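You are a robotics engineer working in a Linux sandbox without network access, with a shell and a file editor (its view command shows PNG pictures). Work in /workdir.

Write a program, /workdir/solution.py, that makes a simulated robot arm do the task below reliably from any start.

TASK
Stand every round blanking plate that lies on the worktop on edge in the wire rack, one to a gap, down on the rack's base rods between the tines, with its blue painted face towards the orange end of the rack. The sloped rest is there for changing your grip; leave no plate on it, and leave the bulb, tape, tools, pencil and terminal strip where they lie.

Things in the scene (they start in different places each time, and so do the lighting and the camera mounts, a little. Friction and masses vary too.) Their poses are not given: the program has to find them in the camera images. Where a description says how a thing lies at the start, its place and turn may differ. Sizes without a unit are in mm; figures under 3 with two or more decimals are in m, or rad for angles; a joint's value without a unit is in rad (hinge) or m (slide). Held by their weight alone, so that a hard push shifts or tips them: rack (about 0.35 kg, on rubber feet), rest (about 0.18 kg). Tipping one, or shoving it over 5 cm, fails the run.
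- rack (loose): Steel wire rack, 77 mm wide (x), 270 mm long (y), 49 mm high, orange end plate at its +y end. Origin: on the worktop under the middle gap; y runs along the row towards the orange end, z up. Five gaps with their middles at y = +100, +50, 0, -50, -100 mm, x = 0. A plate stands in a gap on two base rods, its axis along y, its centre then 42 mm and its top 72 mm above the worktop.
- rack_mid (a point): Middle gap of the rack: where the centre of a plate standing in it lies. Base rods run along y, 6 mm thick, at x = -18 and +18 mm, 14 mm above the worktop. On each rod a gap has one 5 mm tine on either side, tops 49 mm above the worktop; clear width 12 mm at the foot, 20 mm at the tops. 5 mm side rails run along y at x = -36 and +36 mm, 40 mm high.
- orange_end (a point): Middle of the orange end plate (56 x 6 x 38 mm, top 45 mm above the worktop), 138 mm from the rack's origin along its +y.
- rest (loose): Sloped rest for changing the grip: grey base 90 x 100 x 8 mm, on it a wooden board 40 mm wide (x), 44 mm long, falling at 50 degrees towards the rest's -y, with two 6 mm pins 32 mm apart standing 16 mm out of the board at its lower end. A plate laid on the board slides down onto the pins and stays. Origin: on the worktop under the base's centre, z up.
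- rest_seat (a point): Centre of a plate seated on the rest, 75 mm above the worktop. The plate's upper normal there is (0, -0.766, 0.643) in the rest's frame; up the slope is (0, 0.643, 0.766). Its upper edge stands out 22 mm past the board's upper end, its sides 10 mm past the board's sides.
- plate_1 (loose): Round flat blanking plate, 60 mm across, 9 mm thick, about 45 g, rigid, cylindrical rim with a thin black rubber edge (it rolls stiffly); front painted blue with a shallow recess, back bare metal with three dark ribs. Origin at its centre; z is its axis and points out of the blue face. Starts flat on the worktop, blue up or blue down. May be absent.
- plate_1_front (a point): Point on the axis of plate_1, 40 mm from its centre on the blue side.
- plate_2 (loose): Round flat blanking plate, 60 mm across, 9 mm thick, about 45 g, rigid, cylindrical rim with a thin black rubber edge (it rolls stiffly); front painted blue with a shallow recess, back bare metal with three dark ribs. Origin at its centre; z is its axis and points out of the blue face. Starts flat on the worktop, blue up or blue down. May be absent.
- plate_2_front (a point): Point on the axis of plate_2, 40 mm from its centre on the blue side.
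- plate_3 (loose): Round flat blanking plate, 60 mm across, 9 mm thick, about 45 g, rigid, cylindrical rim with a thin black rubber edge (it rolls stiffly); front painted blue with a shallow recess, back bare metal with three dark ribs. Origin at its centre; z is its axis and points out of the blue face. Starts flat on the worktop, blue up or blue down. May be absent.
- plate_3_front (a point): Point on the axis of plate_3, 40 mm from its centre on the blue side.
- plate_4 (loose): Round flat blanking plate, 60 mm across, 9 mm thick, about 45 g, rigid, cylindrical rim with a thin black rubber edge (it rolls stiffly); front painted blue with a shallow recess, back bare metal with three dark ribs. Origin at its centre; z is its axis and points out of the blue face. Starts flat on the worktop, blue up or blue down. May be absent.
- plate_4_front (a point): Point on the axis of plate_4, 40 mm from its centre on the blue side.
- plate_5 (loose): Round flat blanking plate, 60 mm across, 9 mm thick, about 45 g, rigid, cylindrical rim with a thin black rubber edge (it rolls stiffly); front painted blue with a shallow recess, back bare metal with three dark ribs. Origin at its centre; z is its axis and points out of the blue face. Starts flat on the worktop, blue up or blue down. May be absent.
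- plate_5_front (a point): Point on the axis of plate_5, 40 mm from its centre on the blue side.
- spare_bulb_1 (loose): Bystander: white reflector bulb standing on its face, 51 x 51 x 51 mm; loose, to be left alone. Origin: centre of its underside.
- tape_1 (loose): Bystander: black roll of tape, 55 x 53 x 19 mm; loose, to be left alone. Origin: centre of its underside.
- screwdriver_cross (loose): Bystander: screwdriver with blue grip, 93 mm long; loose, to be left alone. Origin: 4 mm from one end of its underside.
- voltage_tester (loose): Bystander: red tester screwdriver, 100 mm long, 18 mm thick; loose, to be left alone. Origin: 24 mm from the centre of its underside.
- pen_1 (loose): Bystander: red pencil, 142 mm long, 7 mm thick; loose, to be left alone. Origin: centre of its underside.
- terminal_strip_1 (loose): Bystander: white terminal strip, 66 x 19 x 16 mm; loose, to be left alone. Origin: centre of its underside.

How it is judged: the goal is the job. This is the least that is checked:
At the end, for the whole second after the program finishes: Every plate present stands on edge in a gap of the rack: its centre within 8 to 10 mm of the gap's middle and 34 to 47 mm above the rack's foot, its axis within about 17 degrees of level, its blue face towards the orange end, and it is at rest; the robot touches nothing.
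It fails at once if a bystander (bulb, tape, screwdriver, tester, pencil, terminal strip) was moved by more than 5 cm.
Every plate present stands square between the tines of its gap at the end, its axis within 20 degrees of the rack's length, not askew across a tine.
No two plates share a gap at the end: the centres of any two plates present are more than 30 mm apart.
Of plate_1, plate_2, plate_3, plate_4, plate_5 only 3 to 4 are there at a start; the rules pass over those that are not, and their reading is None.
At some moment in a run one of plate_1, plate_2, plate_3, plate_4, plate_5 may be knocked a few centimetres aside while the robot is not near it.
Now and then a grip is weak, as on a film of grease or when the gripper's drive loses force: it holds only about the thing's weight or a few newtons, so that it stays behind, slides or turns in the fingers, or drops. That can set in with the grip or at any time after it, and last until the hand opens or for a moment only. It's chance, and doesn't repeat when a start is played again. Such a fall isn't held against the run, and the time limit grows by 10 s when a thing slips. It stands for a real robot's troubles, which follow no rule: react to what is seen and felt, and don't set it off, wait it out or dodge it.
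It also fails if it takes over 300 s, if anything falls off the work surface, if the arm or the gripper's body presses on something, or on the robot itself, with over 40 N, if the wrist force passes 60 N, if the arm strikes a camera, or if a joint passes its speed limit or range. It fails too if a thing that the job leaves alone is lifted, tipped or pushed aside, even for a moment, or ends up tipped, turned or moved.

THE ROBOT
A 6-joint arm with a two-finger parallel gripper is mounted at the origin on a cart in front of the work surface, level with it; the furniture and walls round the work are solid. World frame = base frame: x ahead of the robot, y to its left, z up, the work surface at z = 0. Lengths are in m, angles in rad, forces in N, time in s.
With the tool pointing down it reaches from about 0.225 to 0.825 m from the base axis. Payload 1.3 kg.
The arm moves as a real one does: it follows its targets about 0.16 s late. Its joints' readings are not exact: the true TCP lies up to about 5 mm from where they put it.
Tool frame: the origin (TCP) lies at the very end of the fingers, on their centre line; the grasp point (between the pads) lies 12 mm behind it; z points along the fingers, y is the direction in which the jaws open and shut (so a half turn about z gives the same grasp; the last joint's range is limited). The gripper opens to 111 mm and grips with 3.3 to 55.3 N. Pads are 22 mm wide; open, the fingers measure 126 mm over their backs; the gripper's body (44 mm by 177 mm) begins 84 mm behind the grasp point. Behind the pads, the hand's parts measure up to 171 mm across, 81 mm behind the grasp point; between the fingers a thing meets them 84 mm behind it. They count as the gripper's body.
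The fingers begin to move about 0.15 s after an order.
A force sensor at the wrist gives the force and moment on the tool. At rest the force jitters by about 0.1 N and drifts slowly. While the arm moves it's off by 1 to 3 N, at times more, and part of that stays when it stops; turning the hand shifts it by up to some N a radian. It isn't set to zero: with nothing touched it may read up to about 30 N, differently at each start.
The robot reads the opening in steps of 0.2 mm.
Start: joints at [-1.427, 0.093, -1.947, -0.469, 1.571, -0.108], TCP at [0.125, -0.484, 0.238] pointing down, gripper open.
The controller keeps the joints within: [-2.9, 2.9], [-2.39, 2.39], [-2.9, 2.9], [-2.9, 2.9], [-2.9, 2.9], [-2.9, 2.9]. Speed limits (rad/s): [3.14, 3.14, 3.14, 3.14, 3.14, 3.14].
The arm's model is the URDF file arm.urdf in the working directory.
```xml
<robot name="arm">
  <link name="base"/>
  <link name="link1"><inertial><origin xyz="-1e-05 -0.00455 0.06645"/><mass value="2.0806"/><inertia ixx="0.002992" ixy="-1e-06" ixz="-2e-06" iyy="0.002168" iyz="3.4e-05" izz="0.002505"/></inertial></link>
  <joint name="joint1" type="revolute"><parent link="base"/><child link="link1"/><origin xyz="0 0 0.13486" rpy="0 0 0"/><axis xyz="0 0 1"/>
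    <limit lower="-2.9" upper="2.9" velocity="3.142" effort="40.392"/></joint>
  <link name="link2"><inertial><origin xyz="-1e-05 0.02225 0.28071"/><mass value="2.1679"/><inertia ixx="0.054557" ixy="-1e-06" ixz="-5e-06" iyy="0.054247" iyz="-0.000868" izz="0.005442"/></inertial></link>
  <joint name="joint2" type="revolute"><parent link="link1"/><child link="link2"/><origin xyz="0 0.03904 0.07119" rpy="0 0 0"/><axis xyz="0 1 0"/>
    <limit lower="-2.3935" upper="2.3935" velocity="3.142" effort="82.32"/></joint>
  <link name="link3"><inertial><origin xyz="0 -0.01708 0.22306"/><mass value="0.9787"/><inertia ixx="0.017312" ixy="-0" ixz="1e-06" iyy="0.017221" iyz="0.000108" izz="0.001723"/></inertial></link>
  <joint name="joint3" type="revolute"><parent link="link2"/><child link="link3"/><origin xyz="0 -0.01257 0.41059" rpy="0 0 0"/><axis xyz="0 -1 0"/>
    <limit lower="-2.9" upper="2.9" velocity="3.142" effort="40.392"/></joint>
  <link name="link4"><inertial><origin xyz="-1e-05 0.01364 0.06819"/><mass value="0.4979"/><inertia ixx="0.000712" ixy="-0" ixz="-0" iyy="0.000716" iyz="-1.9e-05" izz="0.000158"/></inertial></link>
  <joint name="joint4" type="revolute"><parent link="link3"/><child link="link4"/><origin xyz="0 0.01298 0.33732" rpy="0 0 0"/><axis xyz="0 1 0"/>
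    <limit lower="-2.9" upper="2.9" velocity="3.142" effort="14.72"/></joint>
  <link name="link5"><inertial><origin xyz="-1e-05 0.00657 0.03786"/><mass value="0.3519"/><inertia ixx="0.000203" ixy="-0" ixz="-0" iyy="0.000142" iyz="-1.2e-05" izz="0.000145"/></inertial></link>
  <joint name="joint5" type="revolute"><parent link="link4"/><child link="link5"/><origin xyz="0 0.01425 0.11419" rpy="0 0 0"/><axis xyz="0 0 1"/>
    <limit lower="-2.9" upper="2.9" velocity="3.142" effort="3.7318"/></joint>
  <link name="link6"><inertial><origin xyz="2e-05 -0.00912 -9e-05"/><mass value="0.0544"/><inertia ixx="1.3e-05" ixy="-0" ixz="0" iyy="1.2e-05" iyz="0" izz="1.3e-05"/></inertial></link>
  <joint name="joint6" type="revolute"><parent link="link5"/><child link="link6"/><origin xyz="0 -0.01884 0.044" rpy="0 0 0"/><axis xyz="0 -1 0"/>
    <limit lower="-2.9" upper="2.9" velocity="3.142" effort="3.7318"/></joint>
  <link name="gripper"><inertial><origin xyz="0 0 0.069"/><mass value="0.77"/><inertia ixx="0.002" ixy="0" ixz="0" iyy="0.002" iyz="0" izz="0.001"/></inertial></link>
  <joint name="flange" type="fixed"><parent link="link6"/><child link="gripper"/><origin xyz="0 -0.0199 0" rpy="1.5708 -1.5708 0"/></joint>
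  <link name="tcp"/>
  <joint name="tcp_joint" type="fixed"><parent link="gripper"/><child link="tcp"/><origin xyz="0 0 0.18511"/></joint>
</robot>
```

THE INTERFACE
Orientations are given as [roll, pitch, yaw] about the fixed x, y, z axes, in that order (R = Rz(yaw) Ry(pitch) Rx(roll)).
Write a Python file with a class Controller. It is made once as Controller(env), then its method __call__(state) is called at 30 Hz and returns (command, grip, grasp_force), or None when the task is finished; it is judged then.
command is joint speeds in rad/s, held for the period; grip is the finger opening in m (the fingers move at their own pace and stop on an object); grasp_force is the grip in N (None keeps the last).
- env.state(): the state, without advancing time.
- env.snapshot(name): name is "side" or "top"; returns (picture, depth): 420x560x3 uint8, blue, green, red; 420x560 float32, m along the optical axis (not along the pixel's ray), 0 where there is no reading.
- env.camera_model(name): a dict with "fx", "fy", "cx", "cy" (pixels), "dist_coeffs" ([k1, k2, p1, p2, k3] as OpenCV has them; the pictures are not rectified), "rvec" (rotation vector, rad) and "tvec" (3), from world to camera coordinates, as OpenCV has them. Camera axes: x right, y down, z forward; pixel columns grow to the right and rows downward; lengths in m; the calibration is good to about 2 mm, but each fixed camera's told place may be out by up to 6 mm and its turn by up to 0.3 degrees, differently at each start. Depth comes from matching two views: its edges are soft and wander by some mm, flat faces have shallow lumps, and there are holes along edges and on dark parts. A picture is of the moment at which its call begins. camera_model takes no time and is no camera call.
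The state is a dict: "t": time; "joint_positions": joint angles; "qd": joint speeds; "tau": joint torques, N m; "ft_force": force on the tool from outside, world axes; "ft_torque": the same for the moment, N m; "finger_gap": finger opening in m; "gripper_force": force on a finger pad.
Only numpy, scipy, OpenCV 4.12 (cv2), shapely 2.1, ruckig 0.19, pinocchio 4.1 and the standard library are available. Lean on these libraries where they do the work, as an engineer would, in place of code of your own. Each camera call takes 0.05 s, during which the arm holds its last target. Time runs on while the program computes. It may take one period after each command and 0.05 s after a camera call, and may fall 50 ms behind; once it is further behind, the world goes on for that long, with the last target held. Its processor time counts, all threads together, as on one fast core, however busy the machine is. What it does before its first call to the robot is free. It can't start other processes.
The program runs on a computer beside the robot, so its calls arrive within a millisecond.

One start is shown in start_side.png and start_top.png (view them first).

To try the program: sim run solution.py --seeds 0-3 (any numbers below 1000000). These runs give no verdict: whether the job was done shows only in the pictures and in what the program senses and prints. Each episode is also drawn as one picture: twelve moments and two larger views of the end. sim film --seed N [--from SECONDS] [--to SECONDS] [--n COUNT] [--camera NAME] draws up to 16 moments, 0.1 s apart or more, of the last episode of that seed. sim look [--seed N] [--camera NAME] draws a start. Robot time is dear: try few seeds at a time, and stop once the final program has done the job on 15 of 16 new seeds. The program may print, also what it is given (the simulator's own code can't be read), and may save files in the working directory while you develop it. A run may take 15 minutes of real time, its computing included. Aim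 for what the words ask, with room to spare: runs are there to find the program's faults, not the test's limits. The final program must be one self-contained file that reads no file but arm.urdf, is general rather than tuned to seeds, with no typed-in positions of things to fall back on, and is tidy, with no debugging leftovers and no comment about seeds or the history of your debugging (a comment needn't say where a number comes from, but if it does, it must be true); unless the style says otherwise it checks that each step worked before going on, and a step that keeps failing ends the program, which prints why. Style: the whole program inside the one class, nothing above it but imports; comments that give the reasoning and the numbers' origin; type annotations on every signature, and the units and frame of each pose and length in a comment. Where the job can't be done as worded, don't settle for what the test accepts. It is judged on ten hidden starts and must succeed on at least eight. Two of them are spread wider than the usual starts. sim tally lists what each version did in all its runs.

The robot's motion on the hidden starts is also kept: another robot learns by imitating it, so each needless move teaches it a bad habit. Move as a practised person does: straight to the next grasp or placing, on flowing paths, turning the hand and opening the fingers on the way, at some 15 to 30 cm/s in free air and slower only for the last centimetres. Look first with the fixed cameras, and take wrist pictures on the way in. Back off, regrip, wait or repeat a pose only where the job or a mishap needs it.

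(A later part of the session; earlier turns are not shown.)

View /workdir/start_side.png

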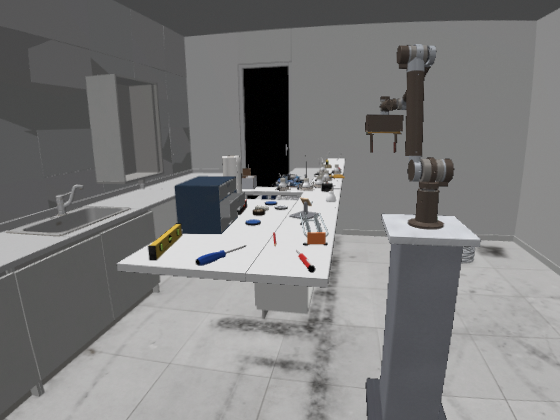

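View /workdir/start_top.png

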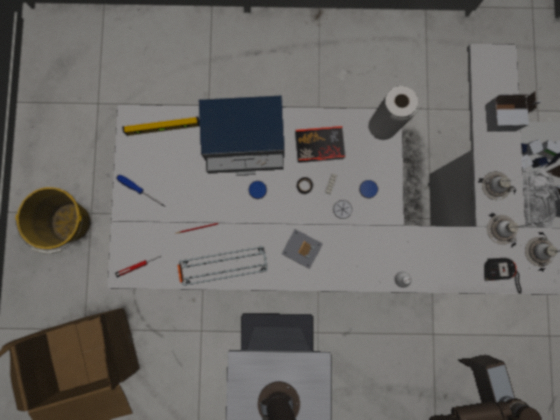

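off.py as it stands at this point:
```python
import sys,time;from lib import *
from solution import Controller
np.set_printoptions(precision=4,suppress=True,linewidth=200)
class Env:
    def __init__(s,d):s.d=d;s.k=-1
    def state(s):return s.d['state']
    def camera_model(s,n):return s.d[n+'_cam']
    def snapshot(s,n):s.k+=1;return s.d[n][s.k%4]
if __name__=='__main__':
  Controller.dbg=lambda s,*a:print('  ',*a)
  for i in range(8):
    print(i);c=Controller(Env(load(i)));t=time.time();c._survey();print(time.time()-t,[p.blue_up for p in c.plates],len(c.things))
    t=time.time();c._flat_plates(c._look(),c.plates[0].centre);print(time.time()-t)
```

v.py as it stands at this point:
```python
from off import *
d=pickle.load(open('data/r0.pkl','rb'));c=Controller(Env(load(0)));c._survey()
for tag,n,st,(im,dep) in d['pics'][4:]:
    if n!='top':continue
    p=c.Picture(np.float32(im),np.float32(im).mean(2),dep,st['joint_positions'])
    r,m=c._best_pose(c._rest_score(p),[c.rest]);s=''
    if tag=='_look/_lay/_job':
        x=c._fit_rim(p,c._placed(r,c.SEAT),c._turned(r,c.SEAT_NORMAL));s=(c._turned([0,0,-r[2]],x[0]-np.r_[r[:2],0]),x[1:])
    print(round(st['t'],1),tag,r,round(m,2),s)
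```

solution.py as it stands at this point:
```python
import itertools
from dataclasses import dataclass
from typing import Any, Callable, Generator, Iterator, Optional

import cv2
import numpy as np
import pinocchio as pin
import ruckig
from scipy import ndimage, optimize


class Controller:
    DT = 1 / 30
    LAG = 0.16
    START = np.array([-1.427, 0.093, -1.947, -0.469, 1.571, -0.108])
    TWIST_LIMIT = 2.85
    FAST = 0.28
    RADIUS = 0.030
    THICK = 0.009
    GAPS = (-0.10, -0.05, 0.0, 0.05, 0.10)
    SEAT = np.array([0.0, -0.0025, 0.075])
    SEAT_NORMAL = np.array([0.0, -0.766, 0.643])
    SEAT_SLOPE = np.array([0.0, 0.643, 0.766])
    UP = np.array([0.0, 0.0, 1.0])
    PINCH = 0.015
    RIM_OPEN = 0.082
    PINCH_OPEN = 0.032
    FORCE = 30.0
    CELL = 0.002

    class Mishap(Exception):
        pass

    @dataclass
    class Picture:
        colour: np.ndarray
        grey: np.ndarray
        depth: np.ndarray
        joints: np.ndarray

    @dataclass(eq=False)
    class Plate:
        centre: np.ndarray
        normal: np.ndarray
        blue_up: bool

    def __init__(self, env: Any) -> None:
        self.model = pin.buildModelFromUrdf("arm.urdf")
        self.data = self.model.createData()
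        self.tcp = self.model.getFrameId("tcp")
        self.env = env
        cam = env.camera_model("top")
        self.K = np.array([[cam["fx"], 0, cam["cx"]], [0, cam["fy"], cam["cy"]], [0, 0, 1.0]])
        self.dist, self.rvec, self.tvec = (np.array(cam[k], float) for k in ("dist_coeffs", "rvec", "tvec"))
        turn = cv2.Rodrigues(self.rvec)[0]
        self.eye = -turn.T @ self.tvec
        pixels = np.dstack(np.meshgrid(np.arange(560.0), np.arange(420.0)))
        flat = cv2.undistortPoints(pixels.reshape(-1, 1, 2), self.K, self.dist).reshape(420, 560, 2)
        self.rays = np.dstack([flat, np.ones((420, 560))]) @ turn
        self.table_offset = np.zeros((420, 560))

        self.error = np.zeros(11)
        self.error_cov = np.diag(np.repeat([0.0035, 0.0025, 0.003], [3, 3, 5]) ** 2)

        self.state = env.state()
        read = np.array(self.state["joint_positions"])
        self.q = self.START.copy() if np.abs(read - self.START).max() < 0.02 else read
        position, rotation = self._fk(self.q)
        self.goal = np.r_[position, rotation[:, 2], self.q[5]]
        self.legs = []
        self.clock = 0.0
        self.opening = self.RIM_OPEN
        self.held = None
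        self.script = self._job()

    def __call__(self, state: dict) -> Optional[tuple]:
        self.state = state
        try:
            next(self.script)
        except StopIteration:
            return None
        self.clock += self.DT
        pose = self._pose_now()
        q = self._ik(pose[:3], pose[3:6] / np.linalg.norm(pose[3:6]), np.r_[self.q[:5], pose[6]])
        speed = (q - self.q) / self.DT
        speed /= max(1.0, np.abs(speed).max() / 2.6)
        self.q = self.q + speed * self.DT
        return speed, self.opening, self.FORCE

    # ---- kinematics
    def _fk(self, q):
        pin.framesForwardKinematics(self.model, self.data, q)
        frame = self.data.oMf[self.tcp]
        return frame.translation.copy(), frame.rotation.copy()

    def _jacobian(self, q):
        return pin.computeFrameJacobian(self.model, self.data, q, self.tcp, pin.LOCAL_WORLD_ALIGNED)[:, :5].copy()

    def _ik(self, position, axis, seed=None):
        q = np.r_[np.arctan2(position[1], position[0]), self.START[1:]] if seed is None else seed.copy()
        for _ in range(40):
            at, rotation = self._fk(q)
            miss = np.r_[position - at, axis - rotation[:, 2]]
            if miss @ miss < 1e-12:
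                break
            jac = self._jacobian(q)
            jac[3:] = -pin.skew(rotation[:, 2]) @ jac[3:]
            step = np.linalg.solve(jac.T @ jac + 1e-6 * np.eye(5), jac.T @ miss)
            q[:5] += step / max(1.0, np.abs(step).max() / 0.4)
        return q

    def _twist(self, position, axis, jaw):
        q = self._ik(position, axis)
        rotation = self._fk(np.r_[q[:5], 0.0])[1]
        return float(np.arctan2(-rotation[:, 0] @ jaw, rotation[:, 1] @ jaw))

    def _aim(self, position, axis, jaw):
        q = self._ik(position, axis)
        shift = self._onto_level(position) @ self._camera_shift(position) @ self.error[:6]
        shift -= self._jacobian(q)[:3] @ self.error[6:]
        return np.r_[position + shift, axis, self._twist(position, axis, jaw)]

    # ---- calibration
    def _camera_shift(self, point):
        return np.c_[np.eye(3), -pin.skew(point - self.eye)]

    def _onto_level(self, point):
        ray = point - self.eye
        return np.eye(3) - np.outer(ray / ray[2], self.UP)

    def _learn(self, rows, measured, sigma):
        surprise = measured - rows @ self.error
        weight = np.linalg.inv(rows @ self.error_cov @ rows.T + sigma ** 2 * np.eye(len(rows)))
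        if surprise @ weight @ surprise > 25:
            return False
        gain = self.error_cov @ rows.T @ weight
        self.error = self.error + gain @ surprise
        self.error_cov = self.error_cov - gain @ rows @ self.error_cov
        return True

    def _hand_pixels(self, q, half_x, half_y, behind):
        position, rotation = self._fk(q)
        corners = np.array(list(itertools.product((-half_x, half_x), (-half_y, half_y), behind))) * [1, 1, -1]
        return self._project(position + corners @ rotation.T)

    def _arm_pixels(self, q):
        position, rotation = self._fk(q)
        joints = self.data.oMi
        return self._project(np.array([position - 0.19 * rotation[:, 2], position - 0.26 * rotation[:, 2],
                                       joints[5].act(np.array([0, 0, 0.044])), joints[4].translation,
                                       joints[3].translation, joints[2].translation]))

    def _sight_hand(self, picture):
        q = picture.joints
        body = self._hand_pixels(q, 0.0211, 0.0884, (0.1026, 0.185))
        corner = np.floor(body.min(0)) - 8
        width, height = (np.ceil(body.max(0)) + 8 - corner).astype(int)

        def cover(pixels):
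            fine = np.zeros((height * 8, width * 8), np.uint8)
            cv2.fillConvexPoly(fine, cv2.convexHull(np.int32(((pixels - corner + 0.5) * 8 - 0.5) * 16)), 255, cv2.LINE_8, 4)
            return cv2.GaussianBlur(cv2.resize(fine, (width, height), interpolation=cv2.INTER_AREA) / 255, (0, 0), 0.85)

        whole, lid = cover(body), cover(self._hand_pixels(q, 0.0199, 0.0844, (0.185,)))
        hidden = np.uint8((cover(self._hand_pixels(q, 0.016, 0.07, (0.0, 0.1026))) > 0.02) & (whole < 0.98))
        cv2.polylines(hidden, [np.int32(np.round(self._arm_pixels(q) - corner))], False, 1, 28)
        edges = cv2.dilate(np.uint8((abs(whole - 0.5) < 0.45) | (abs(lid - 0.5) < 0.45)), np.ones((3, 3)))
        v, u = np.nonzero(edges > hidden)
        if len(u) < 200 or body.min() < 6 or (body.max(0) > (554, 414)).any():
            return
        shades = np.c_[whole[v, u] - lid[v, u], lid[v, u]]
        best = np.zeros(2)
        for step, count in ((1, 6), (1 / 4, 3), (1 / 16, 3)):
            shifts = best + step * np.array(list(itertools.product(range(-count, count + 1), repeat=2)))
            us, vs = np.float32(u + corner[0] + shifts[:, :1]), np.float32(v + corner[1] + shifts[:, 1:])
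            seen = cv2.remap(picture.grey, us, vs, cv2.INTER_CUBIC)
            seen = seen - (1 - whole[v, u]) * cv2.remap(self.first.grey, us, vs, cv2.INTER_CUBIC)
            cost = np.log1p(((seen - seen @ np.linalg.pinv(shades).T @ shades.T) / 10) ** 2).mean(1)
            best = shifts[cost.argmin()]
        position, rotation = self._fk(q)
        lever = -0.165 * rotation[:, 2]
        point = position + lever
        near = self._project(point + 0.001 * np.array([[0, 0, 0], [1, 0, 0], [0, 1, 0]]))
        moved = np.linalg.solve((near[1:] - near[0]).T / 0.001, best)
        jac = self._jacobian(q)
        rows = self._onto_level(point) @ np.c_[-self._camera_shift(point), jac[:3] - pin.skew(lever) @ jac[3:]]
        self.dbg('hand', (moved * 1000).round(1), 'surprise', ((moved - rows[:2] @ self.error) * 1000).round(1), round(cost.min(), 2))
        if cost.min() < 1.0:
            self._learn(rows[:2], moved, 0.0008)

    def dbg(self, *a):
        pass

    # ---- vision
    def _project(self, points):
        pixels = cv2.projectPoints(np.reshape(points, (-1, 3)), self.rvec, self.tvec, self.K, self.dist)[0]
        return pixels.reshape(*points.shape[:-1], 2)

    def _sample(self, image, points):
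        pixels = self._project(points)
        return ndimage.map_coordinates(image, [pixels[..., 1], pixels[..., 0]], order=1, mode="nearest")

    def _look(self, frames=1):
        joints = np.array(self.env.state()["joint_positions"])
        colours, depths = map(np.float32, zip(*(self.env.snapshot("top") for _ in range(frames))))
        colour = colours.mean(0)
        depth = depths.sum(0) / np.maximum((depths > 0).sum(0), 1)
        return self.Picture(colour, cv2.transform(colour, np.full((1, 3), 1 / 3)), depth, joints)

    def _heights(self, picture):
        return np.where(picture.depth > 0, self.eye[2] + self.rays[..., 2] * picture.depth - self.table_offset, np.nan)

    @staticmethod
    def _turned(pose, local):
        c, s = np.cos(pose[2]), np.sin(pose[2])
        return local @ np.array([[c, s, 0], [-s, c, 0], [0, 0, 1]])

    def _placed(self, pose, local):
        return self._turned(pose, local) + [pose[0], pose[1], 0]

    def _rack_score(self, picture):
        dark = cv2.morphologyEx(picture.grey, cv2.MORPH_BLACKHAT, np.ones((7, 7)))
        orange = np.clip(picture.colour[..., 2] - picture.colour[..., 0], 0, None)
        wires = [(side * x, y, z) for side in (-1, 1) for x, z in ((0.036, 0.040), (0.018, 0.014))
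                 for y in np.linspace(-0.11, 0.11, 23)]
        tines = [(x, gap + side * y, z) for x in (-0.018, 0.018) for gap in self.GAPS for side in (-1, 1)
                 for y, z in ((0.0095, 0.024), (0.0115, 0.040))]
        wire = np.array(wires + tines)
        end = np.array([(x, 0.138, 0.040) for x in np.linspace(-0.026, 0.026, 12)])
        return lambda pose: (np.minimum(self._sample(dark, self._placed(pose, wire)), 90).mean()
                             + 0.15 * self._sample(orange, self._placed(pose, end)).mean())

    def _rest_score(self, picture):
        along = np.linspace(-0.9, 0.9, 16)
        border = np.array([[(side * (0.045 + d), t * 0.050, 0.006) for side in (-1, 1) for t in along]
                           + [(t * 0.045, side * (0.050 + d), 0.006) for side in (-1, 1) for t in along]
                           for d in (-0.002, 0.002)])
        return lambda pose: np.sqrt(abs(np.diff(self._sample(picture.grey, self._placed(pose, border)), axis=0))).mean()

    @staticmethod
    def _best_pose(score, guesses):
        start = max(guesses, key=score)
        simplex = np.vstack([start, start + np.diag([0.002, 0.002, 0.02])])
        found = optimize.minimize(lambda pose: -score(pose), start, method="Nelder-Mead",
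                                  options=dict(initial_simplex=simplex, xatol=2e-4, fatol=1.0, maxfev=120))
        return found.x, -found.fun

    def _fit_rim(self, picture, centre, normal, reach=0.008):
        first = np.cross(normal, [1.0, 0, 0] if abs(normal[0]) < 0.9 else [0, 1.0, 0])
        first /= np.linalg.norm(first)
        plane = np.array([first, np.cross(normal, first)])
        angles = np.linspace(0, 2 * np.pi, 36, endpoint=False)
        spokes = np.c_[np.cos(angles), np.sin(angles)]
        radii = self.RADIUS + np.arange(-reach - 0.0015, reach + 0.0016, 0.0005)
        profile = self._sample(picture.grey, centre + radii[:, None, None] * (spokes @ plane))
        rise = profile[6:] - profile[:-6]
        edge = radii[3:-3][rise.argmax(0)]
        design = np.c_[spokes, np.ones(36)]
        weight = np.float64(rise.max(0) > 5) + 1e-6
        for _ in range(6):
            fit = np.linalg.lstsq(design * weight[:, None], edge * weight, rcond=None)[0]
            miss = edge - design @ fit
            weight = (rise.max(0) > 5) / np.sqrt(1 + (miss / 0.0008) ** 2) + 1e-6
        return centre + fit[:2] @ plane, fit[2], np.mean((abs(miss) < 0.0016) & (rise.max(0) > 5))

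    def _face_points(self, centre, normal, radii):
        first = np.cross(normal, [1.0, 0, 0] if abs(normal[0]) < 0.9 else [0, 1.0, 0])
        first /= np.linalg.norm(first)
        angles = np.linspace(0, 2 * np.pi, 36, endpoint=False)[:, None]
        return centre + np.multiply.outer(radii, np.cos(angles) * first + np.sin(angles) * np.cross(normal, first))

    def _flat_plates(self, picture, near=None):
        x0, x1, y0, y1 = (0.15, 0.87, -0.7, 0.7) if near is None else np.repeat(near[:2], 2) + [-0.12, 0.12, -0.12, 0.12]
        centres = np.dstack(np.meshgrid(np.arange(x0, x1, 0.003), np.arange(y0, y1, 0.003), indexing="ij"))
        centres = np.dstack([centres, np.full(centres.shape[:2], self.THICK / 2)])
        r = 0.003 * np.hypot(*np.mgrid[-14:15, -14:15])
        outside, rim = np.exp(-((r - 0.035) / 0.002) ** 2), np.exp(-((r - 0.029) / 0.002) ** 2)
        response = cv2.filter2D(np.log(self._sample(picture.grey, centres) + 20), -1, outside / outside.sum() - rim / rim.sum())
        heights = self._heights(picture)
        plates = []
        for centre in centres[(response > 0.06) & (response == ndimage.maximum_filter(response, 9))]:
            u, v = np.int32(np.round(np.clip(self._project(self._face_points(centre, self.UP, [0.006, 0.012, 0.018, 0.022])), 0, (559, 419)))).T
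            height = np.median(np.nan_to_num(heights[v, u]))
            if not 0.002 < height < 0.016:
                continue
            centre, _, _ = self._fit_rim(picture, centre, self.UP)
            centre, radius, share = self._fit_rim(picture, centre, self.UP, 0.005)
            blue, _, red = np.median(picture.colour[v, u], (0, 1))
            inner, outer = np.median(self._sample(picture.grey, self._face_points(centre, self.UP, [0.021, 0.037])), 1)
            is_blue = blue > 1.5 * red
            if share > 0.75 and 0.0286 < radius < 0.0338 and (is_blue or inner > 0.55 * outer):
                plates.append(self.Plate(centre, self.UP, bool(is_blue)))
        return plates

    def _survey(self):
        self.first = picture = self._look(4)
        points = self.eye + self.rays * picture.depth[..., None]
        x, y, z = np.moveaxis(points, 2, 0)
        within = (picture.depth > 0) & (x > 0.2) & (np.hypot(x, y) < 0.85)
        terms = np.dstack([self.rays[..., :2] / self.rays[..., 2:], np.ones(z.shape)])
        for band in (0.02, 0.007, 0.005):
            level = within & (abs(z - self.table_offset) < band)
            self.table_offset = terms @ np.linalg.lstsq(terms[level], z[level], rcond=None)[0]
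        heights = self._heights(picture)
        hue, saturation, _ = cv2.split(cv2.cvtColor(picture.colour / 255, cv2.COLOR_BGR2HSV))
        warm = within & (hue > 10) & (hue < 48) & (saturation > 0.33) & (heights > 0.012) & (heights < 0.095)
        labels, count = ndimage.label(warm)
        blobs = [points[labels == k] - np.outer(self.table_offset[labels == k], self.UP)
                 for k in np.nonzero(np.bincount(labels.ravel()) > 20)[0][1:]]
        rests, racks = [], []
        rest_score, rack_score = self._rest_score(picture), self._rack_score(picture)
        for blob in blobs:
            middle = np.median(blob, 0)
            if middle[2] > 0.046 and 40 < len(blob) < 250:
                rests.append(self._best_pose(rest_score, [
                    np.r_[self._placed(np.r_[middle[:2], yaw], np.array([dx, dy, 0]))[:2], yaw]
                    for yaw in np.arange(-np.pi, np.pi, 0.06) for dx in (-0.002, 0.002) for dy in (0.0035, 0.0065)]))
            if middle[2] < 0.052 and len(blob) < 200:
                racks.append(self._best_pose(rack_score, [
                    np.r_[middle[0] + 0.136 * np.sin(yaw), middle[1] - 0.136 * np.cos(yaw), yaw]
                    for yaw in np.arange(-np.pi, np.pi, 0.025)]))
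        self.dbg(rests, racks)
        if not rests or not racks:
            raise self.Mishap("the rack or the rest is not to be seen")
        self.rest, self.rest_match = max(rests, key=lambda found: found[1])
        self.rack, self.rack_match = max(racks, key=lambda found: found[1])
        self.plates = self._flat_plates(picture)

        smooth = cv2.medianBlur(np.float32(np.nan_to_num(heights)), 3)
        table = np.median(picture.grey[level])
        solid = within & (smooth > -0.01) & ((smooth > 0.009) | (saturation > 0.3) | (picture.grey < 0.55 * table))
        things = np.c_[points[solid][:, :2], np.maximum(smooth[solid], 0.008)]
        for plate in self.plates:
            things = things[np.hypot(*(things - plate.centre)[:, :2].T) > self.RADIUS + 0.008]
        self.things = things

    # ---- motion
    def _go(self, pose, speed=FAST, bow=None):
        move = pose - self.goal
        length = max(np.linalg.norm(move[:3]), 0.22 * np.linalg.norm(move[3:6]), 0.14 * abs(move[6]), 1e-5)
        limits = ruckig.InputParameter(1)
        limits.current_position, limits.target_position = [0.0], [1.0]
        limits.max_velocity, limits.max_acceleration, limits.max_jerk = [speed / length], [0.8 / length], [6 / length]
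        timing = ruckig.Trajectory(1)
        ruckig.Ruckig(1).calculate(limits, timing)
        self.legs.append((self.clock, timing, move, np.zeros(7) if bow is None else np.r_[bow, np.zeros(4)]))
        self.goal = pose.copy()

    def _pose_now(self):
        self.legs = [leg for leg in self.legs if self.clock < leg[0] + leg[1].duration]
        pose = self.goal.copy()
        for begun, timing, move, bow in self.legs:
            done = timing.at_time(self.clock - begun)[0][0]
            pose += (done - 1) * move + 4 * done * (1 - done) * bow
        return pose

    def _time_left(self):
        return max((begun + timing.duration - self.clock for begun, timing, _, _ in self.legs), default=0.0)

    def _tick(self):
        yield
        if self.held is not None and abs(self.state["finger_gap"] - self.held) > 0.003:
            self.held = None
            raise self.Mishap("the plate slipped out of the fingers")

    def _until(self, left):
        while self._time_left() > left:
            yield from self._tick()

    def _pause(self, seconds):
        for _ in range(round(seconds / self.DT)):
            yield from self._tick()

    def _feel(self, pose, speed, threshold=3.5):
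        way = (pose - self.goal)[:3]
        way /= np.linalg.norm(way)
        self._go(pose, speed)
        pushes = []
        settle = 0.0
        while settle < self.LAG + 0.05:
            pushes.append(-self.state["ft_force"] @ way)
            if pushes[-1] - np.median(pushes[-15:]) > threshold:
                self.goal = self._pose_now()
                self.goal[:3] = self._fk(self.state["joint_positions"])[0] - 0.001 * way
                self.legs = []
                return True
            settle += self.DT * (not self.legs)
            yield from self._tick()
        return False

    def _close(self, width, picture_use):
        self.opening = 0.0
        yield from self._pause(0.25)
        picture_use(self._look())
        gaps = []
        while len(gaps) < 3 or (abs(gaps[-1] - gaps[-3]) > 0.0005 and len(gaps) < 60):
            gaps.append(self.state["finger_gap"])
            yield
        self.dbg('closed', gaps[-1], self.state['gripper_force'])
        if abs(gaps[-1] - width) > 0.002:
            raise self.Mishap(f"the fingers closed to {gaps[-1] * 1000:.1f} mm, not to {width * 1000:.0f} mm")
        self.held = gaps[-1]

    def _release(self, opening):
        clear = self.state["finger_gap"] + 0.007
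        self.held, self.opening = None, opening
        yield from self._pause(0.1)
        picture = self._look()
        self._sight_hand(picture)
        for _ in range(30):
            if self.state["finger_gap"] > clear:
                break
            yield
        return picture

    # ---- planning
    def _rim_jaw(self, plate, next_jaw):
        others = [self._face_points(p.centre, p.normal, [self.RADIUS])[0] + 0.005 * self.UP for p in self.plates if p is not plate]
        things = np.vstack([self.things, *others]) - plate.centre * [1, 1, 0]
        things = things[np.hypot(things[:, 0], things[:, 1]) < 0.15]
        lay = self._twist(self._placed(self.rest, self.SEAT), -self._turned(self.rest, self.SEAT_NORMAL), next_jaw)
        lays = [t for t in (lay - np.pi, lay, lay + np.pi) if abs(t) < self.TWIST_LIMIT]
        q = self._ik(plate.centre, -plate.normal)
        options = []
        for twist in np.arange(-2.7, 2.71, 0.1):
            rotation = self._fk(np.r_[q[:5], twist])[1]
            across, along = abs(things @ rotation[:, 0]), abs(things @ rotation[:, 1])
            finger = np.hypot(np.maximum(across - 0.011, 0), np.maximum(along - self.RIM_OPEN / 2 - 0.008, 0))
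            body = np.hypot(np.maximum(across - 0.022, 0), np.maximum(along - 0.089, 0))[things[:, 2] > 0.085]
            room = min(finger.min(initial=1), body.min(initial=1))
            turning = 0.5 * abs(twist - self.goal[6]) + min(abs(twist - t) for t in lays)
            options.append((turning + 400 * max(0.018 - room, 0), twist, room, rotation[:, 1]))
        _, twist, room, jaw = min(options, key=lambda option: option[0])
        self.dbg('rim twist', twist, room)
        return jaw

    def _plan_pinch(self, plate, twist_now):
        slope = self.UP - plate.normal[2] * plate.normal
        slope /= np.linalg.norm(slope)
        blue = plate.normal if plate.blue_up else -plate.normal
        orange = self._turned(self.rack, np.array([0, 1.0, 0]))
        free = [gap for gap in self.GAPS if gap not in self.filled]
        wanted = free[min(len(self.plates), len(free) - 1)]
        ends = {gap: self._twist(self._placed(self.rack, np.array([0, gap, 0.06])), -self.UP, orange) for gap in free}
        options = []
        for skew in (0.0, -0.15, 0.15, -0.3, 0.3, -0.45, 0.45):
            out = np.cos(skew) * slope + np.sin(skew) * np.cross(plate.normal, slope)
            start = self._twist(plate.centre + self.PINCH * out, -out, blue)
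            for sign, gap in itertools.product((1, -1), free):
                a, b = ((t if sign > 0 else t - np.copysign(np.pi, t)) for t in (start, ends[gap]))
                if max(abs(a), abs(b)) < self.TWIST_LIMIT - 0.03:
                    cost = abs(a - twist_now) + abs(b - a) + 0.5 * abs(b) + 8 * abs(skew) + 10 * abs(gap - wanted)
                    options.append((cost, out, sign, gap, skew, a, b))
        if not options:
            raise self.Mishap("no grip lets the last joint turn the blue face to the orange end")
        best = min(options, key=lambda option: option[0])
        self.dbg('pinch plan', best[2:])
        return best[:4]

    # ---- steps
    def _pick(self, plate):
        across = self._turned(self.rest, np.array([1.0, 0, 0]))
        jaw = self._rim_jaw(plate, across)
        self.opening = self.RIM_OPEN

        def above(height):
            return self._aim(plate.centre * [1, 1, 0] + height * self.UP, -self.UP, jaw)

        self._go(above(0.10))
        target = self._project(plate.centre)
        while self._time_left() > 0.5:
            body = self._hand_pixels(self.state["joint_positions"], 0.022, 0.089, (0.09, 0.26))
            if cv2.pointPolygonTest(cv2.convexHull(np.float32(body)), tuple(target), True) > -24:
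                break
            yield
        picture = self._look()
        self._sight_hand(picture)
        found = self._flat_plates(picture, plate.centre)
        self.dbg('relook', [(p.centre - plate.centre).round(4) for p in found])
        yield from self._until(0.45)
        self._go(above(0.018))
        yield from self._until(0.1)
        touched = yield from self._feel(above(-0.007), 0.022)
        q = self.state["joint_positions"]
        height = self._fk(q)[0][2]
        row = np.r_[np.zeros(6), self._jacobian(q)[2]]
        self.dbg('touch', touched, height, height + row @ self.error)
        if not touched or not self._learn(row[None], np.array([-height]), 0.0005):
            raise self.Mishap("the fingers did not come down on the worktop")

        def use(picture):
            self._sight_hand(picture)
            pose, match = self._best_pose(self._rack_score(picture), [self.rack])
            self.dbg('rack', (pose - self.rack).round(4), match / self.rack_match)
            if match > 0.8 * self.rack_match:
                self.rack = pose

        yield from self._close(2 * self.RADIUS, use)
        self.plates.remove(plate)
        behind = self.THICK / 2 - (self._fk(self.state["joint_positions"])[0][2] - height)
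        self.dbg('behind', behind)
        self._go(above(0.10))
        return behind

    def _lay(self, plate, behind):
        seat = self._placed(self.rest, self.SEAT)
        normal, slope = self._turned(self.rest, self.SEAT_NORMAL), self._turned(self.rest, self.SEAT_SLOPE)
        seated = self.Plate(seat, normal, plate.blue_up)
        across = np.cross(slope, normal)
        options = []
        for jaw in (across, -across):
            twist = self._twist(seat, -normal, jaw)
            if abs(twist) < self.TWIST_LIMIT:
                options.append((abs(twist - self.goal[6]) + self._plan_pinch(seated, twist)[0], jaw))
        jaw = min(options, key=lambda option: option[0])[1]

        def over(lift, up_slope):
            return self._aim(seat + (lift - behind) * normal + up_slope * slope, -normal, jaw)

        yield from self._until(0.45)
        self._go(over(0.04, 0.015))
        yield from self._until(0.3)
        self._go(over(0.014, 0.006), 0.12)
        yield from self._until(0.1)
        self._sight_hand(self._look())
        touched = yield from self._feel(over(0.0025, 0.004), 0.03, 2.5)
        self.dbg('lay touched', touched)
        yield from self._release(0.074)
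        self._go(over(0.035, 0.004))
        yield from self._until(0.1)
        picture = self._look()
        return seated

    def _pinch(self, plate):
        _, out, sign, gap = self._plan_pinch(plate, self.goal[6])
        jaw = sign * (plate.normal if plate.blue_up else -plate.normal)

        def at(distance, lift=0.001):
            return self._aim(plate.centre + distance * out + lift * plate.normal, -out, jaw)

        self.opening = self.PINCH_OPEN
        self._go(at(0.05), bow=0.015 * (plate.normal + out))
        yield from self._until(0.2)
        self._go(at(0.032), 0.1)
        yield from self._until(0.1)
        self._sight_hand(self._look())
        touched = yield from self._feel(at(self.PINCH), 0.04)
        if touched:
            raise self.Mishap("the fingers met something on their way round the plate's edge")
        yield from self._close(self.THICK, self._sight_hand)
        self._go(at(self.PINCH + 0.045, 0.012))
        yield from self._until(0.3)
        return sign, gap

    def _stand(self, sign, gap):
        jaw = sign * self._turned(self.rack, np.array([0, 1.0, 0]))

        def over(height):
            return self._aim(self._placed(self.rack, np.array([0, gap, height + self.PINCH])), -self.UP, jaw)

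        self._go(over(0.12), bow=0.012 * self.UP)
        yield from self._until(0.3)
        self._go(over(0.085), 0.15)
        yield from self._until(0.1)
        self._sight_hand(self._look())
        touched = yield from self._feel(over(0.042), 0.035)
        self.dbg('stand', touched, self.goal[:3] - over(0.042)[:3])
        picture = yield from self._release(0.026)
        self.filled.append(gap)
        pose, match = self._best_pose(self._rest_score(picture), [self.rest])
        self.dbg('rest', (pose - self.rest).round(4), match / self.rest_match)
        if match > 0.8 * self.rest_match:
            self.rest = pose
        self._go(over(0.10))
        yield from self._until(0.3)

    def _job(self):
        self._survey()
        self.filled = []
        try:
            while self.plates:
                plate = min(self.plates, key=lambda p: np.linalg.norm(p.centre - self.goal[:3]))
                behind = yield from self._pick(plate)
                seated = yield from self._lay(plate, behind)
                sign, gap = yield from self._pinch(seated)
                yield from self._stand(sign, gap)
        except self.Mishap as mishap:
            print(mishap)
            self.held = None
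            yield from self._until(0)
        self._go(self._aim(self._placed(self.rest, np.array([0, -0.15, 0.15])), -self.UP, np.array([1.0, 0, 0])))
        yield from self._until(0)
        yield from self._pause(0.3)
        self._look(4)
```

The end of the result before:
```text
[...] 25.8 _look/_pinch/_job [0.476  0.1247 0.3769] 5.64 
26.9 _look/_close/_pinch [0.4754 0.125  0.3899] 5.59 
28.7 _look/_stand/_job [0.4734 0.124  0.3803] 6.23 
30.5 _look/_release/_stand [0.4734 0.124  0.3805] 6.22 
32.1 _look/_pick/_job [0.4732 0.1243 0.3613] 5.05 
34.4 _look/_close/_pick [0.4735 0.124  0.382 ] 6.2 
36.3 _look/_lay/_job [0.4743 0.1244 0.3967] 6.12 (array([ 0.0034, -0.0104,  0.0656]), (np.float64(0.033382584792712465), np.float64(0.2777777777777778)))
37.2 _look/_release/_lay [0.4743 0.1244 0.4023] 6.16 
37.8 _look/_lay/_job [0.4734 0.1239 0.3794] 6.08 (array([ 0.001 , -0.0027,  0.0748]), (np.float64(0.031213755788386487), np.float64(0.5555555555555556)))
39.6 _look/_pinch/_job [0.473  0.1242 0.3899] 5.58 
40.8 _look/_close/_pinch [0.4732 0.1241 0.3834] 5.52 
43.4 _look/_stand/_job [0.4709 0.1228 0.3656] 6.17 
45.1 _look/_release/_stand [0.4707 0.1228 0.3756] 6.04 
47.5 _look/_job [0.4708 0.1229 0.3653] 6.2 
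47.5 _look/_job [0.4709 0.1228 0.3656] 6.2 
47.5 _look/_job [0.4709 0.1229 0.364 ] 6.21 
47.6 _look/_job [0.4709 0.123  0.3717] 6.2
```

```bash
cd /workdir; cat > v.py <<'E'
from off import *
from scipy.ndimage import gaussian_filter1d as G
d=pickle.load(open('data/r0.pkl','rb'));L=d['log'][:-1]
t=np.array([l[0]['t'] for l in L]);qm=np.array([l[0]['joint_positions'] for l in L]);qc=np.array([l[1] for l in L])
T=np.arange(t[0],t[-1],1/60)
tk=np.c_[t[1:],t[1:]+1/30-1e-6].ravel();qk=np.stack([qc[:-1],qc[1:]],1).reshape(-1,6)
C=np.array([np.interp(T,tk,qk[:,j]) for j in range(6)]).T;M=np.array([np.interp(T,t,qm[:,j]) for j in range(6)]).T
Cs=G(np.array([np.interp(T-.16,T,C[:,j]) for j in range(6)]).T,3,axis=0,mode='nearest')
v=np.gradient(Cs,T,axis=0);a=np.gradient(v,T,axis=0);k=T>1.5
for j in range(6):
    e=(M-Cs)[k,j];s=np.tanh(v[:,j]/.02);hp=s-G(np.interp(T-.25,T,s),10)
    for X in (np.c_[v[:,j],a[:,j],T*0+1],np.c_[v[:,j],a[:,j],T*0+1,s,hp]):
        w=np.linalg.lstsq(X[k],e,rcond=None)[0];print(j,w,'rms',e.std().round(4),(e-X[k]@w).std().round(4))
for i in np.nonzero((T>12.3)&(T<13.1)|(T>16.5)&(T<17.2))[0][::3]:print(T[i].round(2),(M-Cs)[i,:5],v[i,:5].round(2))
E
python3 v.py
```

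```text
0 [ 0.0021 -0.0009  0.0002] rms 0.0039 0.0039
0 [ 0.009  -0.0011  0.     -0.0032  0.0005] rms 0.0039 0.0036
1 [-0.0137  0.0019  0.0003] rms 0.0043 0.0034
1 [-0.0036  0.0015  0.0007 -0.0028  0.0013] rms 0.0043 0.0031
2 [-0.0165  0.0034 -0.0015] rms 0.0042 0.0031
2 [-0.0029  0.0019 -0.002  -0.0041  0.0033] rms 0.0042 0.0025
3 [ 0.0041  0.0027 -0.0005] rms 0.0042 0.0026
3 [ 0.0077  0.0026 -0.0008 -0.002   0.0007] rms 0.0042 0.0024
4 [ 0.0016  0.0053 -0.0002] rms 0.0068 0.0042
4 [ 0.0072  0.0051  0.0002 -0.0055  0.0032] rms 0.0068 0.0037
5 [0.0087 0.0017 0.0007] rms 0.0064 0.0032
5 [ 0.0093  0.0018  0.0007 -0.0008 -0.0005] rms 0.0064 0.0032
12.32 [-0.0007 -0.0002 -0.0002 -0.0002 -0.    ] [ 0. -0.  0.  0.  0.]
12.37 [-0.0007 -0.0002 -0.0002 -0.0002 -0.0001] [ 0. -0.  0.  0.  0.]
12.42 [-0.0007 -0.0002 -0.0002 -0.0003 -0.    ] [ 0. -0.  0.  0.  0.]
12.47 [-0.0008 -0.     -0.0002 -0.0006 -0.0001] [ 0.   -0.01  0.    0.01  0.  ]
12.52 [-0.0011  0.0009 -0.0005 -0.0019 -0.0001] [ 0.01 -0.03  0.01  0.05  0.  ]
12.57 [-0.0011  0.0025 -0.0009  0.0005 -0.002 ] [ 0.03 -0.09  0.03  0.14  0.  ]
12.62 [-0.002   0.0029 -0.0035  0.0055 -0.0013] [ 0.05 -0.16  0.05  0.26  0.  ]
12.67 [-0.0038  0.0027 -0.0059  0.0093 -0.0006] [ 0.08 -0.25  0.08  0.4   0.  ]
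12.72 [-0.0039  0.0033 -0.0068  0.0089 -0.0004] [ 0.11 -0.32  0.11  0.52  0.01]
12.77 [-0.0031  0.0039 -0.0065  0.0068 -0.0008] [ 0.12 -0.35  0.14  0.59  0.01]
12.82 [-0.0031  0.0051 -0.0066  0.004  -0.0007] [ 0.12 -0.34  0.15  0.59  0.02]
12.87 [-0.0035  0.0067 -0.0069  0.0007  0.0001] [ 0.11 -0.31  0.16  0.55  0.04]
12.92 [-0.0037  0.0079 -0.0071 -0.0021  0.0011] [ 0.1  -0.25  0.16  0.47  0.08]
12.97 [-0.0035  0.0091 -0.0072 -0.004   0.0027] [ 0.08 -0.18  0.16  0.38  0.14]
13.02 [-0.0029  0.0093 -0.0072 -0.004   0.0038] [ 0.06 -0.13  0.17  0.31  0.21]
13.07 [-0.0023  0.0091 -0.0068 -0.0027  0.0051] [ 0.05 -0.1   0.19  0.28  0.29]
16.53 [ 0.0005 -0.0004  0.0001 -0.0004 -0.0034] [ 0. -0.  0.  0.  0.]
16.58 [ 0.0005 -0.0003  0.0001 -0.0004 -0.0028] [ 0. -0.  0.  0.  0.]
16.63 [ 0.0005 -0.0003  0.0001 -0.0004 -0.0023] [ 0. -0.  0.  0.  0.]
16.68 [ 0.0005 -0.0002  0.0001 -0.0005 -0.0019] [ 0. -0.  0.  0.  0.]
16.73 [ 0.0005  0.0002 -0.0001 -0.001  -0.0016] [ 0.   -0.02  0.    0.02  0.  ]
16.78 [ 0.0005  0.0017 -0.0003 -0.0019 -0.0013] [ 0.   -0.05  0.01  0.06  0.  ]
16.83 [ 0.0004  0.0039 -0.0018  0.0017 -0.0011] [ 0.   -0.11  0.03  0.14 -0.  ]
16.88 [ 0.0004  0.0051 -0.0044  0.0053 -0.0012] [ 0.   -0.18  0.05  0.23 -0.  ]
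16.93 [ 0.0005  0.0038 -0.0061  0.006  -0.001 ] [ 0.   -0.24  0.08  0.33  0.  ]
16.98 [ 0.0005  0.0032 -0.0063  0.0052 -0.0009] [ 0.   -0.29  0.11  0.4   0.  ]
17.03 [ 0.0004  0.0034 -0.0062  0.0037 -0.001 ] [-0.   -0.31  0.12  0.44 -0.  ]
17.08 [ 0.0005  0.0041 -0.0064  0.0015 -0.001 ] [-0.   -0.31  0.13  0.43 -0.  ]
17.13 [ 0.0008  0.005  -0.0072 -0.0018 -0.001 ] [-0.01 -0.28  0.11  0.39 -0.  ]
17.18 [ 0.0018  0.0056 -0.0083 -0.0046 -0.0008] [-0.04 -0.23  0.07  0.3  -0.  ]
```

```bash
cd /workdir; python3 - <<'E'
s=open('solution.py').read()
def rep(a,b):
    global s
    assert s.count(a)==1,a
    s=s.replace(a,b)
rep("    TWIST_LIMIT","    LEAD = np.array([-0.002, 0.014, 0.017, -0.004, 0.0, -0.009])\n    TWIST_LIMIT") if False else None
s=s.replace("    TWIST_LIMIT = ","    LEAD = np.array([-0.002, 0.014, 0.017, -0.004, 0.0, -0.009])\n    TWIST_LIMIT = ")
rep("        self.legs = []\n        self.clock","        self.sent = self.q.copy()\n        self.legs = []\n        self.clock")
rep("""        speed = (q - self.q) / self.DT
""","""        speed = (q + self.LEAD * (q - self.q) / self.DT - self.sent) / self.DT
""")
rep("self.q = self.q + speed * self.DT","self.q, self.sent = q, self.sent + speed * self.DT")
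rep("""                self.goal[:3] = self._fk(self.state["joint_positions"])[0] - 0.001 * way
""","""                self.goal[:3] += way * (way @ (self._fk(self.state["joint_positions"])[0] - self.goal[:3]) - back)
""")
rep("speed, threshold=3.5)","speed, threshold=3.0, back=0.001)")
rep("    def _pose_now(self):",'''    def _leave(self, pose):
        move = pose - self.goal
        self._go(self.goal + move * min(1.0, 0.009 / np.linalg.norm(move[:3])), 0.04)
        yield from self._until(0.15)
        self._go(pose)

    def _pose_now(self):''')
a=s.index("        touched = yield from self._feel(above(-0.007)");b=s.index("        def use(picture)")
s=s[:a]+'''        row = np.r_[np.zeros(6), self._jacobian(self.q)[2]]
        unsure = row @ self.error_cov @ row > 0.0008 ** 2
        touched = yield from self._feel(above(-0.007 if unsure else 0.0015), 0.02 if unsure else 0.03, back=0.002)
        height = self._fk(self.state["joint_positions"])[0][2]
        self.dbg('touch', unsure, touched, height, height + row @ self.error)
        if touched and self._learn(row[None], np.array([-height]), 0.0004):
            yield from self._pause(0.2)
        elif touched or unsure:
            raise self.Mishap("the fingers did not come down on the worktop")

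'''+s[b:]
rep("[0][2] - height)","[0][2] + row @ self.error)")
rep("        self._go(above(0.10))\n        return","        yield from self._leave(above(0.10))\n        return")
rep("self._go(over(0.035, 0.004))","self._go(over(0.035, 0.004), 0.12)")
rep("self._go(at(self.PINCH + 0.045, 0.012))","yield from self._leave(at(self.PINCH + 0.045, 0.012))")
rep("self._go(over(0.10))","yield from self._leave(over(0.10))")
rep("self._release(0.074)","self._release(0.078)")
rep("""            self.held = None
            yield from self._until(0)
""","""            self.dbg(mishap)
            self.held = None
            self.goal, self.legs = self._pose_now(), []
            self.opening = self.state['finger_gap'] + 0.02
            yield from self._pause(0.5)
            self._go(self.goal + [0, 0, 0.1, 0, 0, 0, 0])
            yield from self._until(0)
""")
rep("np.array([0, -0.15, 0.15])","np.array([-0.2, -0.25, 0.2])")
open('solution.py','w').write(s)
E
cat solution.py devtail.py > dev.py; sim run dev.py --seeds 1-6; for i in 1 2 3 4 5 6; do echo == $i; grep -v -e 'pinch plan' -e hand -e ' rack' -e 'lay touched False' data/r$i.txt | tail -n +2|cut -c1-150; done
```

```text
seed 1: ran (10.41 s, 0.39 s of it while the program computed)
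  peaks (forces smoothed over 0.04 s; joint_speed as a share of its limit): {'wrist_N': 4.76, 'joint_speed': 0.66}
  printed:
    the fingers closed to 0.5 mm, not to 60 mm
    log 1 [-0.0091  0.0084 -0.0028  0.0053  0.0051 -0.002   0.0002 -0.0003  0.0034 -0.0009  0.0001]
seed 2: ran (51.23 s, 0.4 s of it while the program computed)
  peaks (forces smoothed over 0.04 s; joint_speed as a share of its limit): {'wrist_N': 15.86, 'joint_speed': 0.66}
  printed:
    log 2 [-0.0019 -0.0019 -0.0041 -0.0003  0.0021 -0.0015  0.0028 -0.0007  0.0031  0.0001  0.0013]
seed 3: stopped at 66.15 s: the program stopped with an error, or used up its computing time (66.15 s, 0.27 s of it while the program computed)
  peaks (forces smoothed over 0.04 s; joint_speed as a share of its limit): {'wrist_N': 12.78, 'joint_speed': 0.66}
  printed:
    Traceback (most recent call last):
      File "/workdir/dev.py", line 639, in __call__
        _pk.dump(dict(log=s.log,pics=s.rec.pics,top_cam=s.rec.camera_model('top'),side_cam=s.rec.camera_model('side'),rack=s.rack,rest=s.rest,error=s.error),open(f'data/r{n}.pkl','wb'))
        ~~~~~~~~^^^^^^^^^^^^^^^^^^^^^^^^^^^^^^^^^^^^^^^^^^^^^^^^^^^^^^^^^^^^^^^^^^^^^^^^^^^^^^^^^^^^^^^^^^^^^^^^^^^^^^^^^^^^^^^^^^^^^^^^^^^^^^^^^^^^^^^^^^^^^^^^^^^^^^^^^^^^^^^^^^^^^^^^^
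    OSError: [Errno 27] File too large
seed 4: stopped at 66.62 s: the program stopped with an error, or used up its computing time (66.62 s, 0.37 s of it while the program computed)
  peaks (forces smoothed over 0.04 s; joint_speed as a share of its limit): {'wrist_N': 14.28, 'joint_speed': 0.67}
  printed:
    Traceback (most recent call last):
      File "/workdir/dev.py", line 639, in __call__
        _pk.dump(dict(log=s.log,pics=s.rec.pics,top_cam=s.rec.camera_model('top'),side_cam=s.rec.camera_model('side'),rack=s.rack,rest=s.rest,error=s.error),open(f'data/r{n}.pkl','wb'))
        ~~~~~~~~^^^^^^^^^^^^^^^^^^^^^^^^^^^^^^^^^^^^^^^^^^^^^^^^^^^^^^^^^^^^^^^^^^^^^^^^^^^^^^^^^^^^^^^^^^^^^^^^^^^^^^^^^^^^^^^^^^^^^^^^^^^^^^^^^^^^^^^^^^^^^^^^^^^^^^^^^^^^^^^^^^^^^^^^^
    OSError: [Errno 27] File too large
seed 5: ran (52.28 s, 0.32 s of it while the program computed)
  peaks (forces smoothed over 0.04 s; joint_speed as a share of its limit): {'wrist_N': 16.4, 'joint_speed': 0.66}
  printed:
    log 3 [-0.0003 -0.0014  0.0016 -0.001  -0.0001 -0.0003  0.0008 -0.0007  0.0026 -0.0005  0.0001]
seed 6: ran (41.06 s, 0.17 s of it while the program computed)
  peaks (forces smoothed over 0.04 s; joint_speed as a share of its limit): {'wrist_N': 10.44, 'joint_speed': 0.66}
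  printed:
    the plate slipped out of the fingers
    log 6 [ 0.0006 -0.0004  0.      0.001   0.0002 -0.0031  0.0046 -0.0009  0.0024 -0.0008  0.0004]
seed 1 drawn, picture: /workdir/pics/film_16_1.png
seed 2 drawn, picture: /workdir/pics/film_16_2.png
seed 3 drawn, picture: /workdir/pics/film_16_3.png
seed 4 drawn, picture: /workdir/pics/film_16_4.png
seed 5 drawn, picture: /workdir/pics/film_16_5.png
seed 6 drawn, picture: /workdir/pics/film_16_6.png
6 run
== 1
0.00 rim twist 0.8000000000000029 0.03567143136988539
2.06 relook [array([-0.    ,  0.0001,  0.    ]), array([0.0346, 0.1074, 0.    ])]
4.01 touch True True -0.0014565481147169879 -1.8976330663289043e-05
5.09 closed 0.00048 0.0
5.09 the fingers closed to 0.5 mm, not to 60 mm
== 2
0.00 rim twist 1.2000000000000033 0.06921008217938351
2.30 relook [array([ 0.0002, -0.0001,  0.    ])]
4.25 touch True True -0.0009580283950073043 -0.0009374706428777139
4.90 closed 0.05928 32.16826566495001
4.90 behind 0.004676570355704977
11.52 closed 0.00888 29.9547877907753
16.00 stand False [0. 0. 0.]
16.25 rest [-0.0015  0.0013 -0.0053] 1.0141497705863463
16.88 rim twist -2.7 0.019292294242565924
17.95 relook [array([-0.0216, -0.1029,  0.    ]), array([0.0001, 0.0001, 0.    ])]
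19.97 touch False False 0.0001735098300887361 0.0017817741088358456
20.42 closed 0.05904 29.999785870313644
20.42 behind 0.002766432559212997
27.03 closed 0.00888 29.954955875873566
30.75 stand False [0. 0. 0.]
31.00 rest [-0.002   0.0007  0.0098] 1.0119545947995487
31.63 rim twist -2.7 0.02145015556683606
32.83 relook [array([-0.    ,  0.0002,  0.    ])]
34.88 touch False False 9.894962427850484e-05 0.0017792904546091717
35.33 closed 0.05904 30.000025928020477
35.33 behind 0.002821880361188
41.95 closed 0.00888 29.946624040603638
46.40 stand False [0. 0. 0.]
46.65 rest [-0.0018  0.0006 -0.0055] 1.0127294327991836
== 3
0.00 rim twist 1.1000000000000032 0.07838170514986047
1.97 relook [array([-0.0003,  0.0002,  0.    ])]
4.05 touch True True -0.001376140987036617 -0.001517177542793911
4.70 closed 0.05928 32.96937407532823
4.70 behind 0.004783396148829163
12.08 closed 0.00888 29.918248057365417
16.50 stand False [0. 0. 0.]
16.75 rest [-0.0021 -0.0003 -0.0006] 1.0163263312384412
17.38 rim twist -1.9999999999999996 1.0
18.92 relook [array([0., 0., 0.])]
20.73 touch False False 0.0006838378516742794 0.001695845391351939
21.18 closed 0.05904 30.000188928097486
21.18 behind 0.0028859862925722296
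28.00 closed 0.00888 29.93848353624344
31.55 stand False [0. 0. 0.]
31.80 rest [-0.002  -0.0005 -0.0144] 0.9957249471517559
32.43 rim twist -2.7 0.01951408978823827
33.77 relook [array([-0.0001, -0.0001,  0.    ])]
35.75 touch False False 0.00030855125358211777 0.0017514486955874488
36.20 closed 0.05904 30.00004258006811
36.20 behind 0.002813820370463963
42.98 closed 0.00888 29.913593530654907
47.53 stand False [0. 0. 0.]
47.78 rest [-0.0022 -0.0018 -0.0141] 1.011026401953262
== 4
0.00 rim twist 1.000000000000003 0.07762891724093304
1.90 relook [array([ 0., -0.,  0.]), array([0.0562, 0.1125, 0.    ])]
3.88 touch True True -0.0011068083548885777 -0.001456296179186271
4.53 closed 0.05928 33.22393753500364
4.53 behind 0.004739830714689191
11.52 closed 0.00888 29.839987456798553
15.63 stand False [0. 0. 0.]
15.88 rest [-0.0024 -0.0004 -0.0068] 1.019413611916605
16.52 rim twist 1.000000000000003 0.057878016910015435
18.12 relook [array([-0.    , -0.0001,  0.    ])]
19.93 touch False False 0.0004473383260909236 0.0017287461391143962
20.38 closed 0.05904 29.999627228826284
20.38 behind 0.0028574420592620414
27.00 closed 0.00888 29.94750738143921
31.35 stand False [0. 0. 0.]
31.60 rest [-0.0019 -0.0003 -0.0243] 1.0064260831997538
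32.23 rim twist -2.0999999999999996 0.0963018617077811
33.73 relook [array([ 0.0004, -0.0002,  0.    ])]
35.58 touch False False 0.0006776205564814342 0.001713328279871807
36.03 closed 0.05904 30.000369641929865
36.03 behind 0.0028789868741999408
42.65 closed 0.00888 29.91336554288864
47.27 stand False [0. 0. 0.]
47.52 rest [-0.0022 -0.0005 -0.0134] 1.0198074043802312
48.15 rim twist 1.1000000000000032 0.07076716107113332
49.98 relook [array([ 0.0003, -0.0001,  0.    ])]
51.93 touch False False 0.0003720295949533048 0.0017636570654639791
52.38 closed 0.05904 29.99981179833412
52.38 behind 0.002846357789318613
59.40 closed 0.00888 29.938711524009705
63.02 stand False [0. 0. 0.]
63.27 rest [-0.002  -0.0008 -0.012 ] 1.0164593692976627
== 5
0.00 rim twist 1.000000000000003 0.09684329776670852
2.13 relook [array([ 0.0001, -0.0001,  0.    ]), array([0.0953, 0.1273, 0.    ])]
4.12 touch True True -0.0015612532451370065 -0.0012362043692179217
4.77 closed 0.05928 32.54824394825846
4.77 behind 0.004803379246201876
12.12 closed 0.00888 29.889126420021057
15.73 stand False [0. 0. 0.]
15.98 rest [-0.0018 -0.0003 -0.001 ] 1.0053826420414753
16.62 rim twist -0.09999999999999787 0.019667032026803005
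17.58 relook [array([ 0., -0.,  0.])]
19.50 touch False False 9.481013153303519e-05 0.0017651401202043843
19.95 closed 0.05904 30.00007789582014
19.95 behind 0.002810692245669805
26.57 closed 0.00888 29.960558116436005
31.08 stand False [0. 0. 0.]
31.33 rest [-0.0023 -0.0011  0.0013] 0.9922908174574766
31.97 rim twist -2.0999999999999996 0.04897410394987345
33.23 relook [array([ 0.0004, -0.0001,  0.    ]), array([ 0.0633, -0.0762,  0.    ])]
34.98 touch False False 0.00028008434546752947 0.0017489077702418812
35.43 closed 0.05904 29.999365992844105
35.43 behind 0.0027917656985300032
42.05 closed 0.00888 29.90799844264984
46.47 stand False [0. 0. 0.]
46.72 rest [-0.0003 -0.0006 -0.0148] 0.9947336586949838
47.35 rim twist 1.000000000000003 0.021090801518255663
48.72 relook [array([0., 0., 0.])]
50.57 touch False False 9.646469842422567e-05 0.0017588075054203057
51.02 closed 0.05904 29.999840799719095
51.02 behind 0.002812182974005286
57.97 closed 0.00888 29.90356296300888
62.42 stand False [0. 0. 0.]
62.67 rest [-0.0017 -0.0007 -0.0021] 0.9994008303830522
== 6
0.00 rim twist 0.8000000000000029 0.06859612262614899
2.11 relook [array([ 0.0001, -0.0002,  0.    ]), array([ 0.1231, -0.0616,  0.    ])]
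4.19 touch True True -0.0014746738999854292 -0.0014410623855340284
4.84 closed 0.05928 33.090505258751364
4.84 behind 0.004765499113574075
11.76 closed 0.00888 29.92883652448654
15.74 stand False [0. 0. 0.]
15.99 rest [-0.0005 -0.     -0.0229] 1.013892734114899
16.62 rim twist 0.10000000000000231 0.023419050046326984
18.06 relook [array([-0.    ,  0.0001,  0.    ])]
19.98 touch False False 0.00016965020781697926 0.0017482190500792986
20.43 closed 0.05904 29.999833032488823
20.43 behind 0.002816617155758515
27.04 closed 0.00888 29.956820011138916
30.86 stand False [0. 0. 0.]
31.11 rest [-0.0003  0.0002  0.0062] 1.0182098435627138
31.74 rim twist 0.8000000000000029 0.09595921137567931
33.08 relook [array([0.0001, 0.    , 0.    ])]
34.96 touch False False 0.0005502572338761669 0.001708771175110389
35.41 closed 0.05904 30.000295992940664
35.41 behind 0.0028694764556506966
35.88 the plate slipped out of the fingers
```

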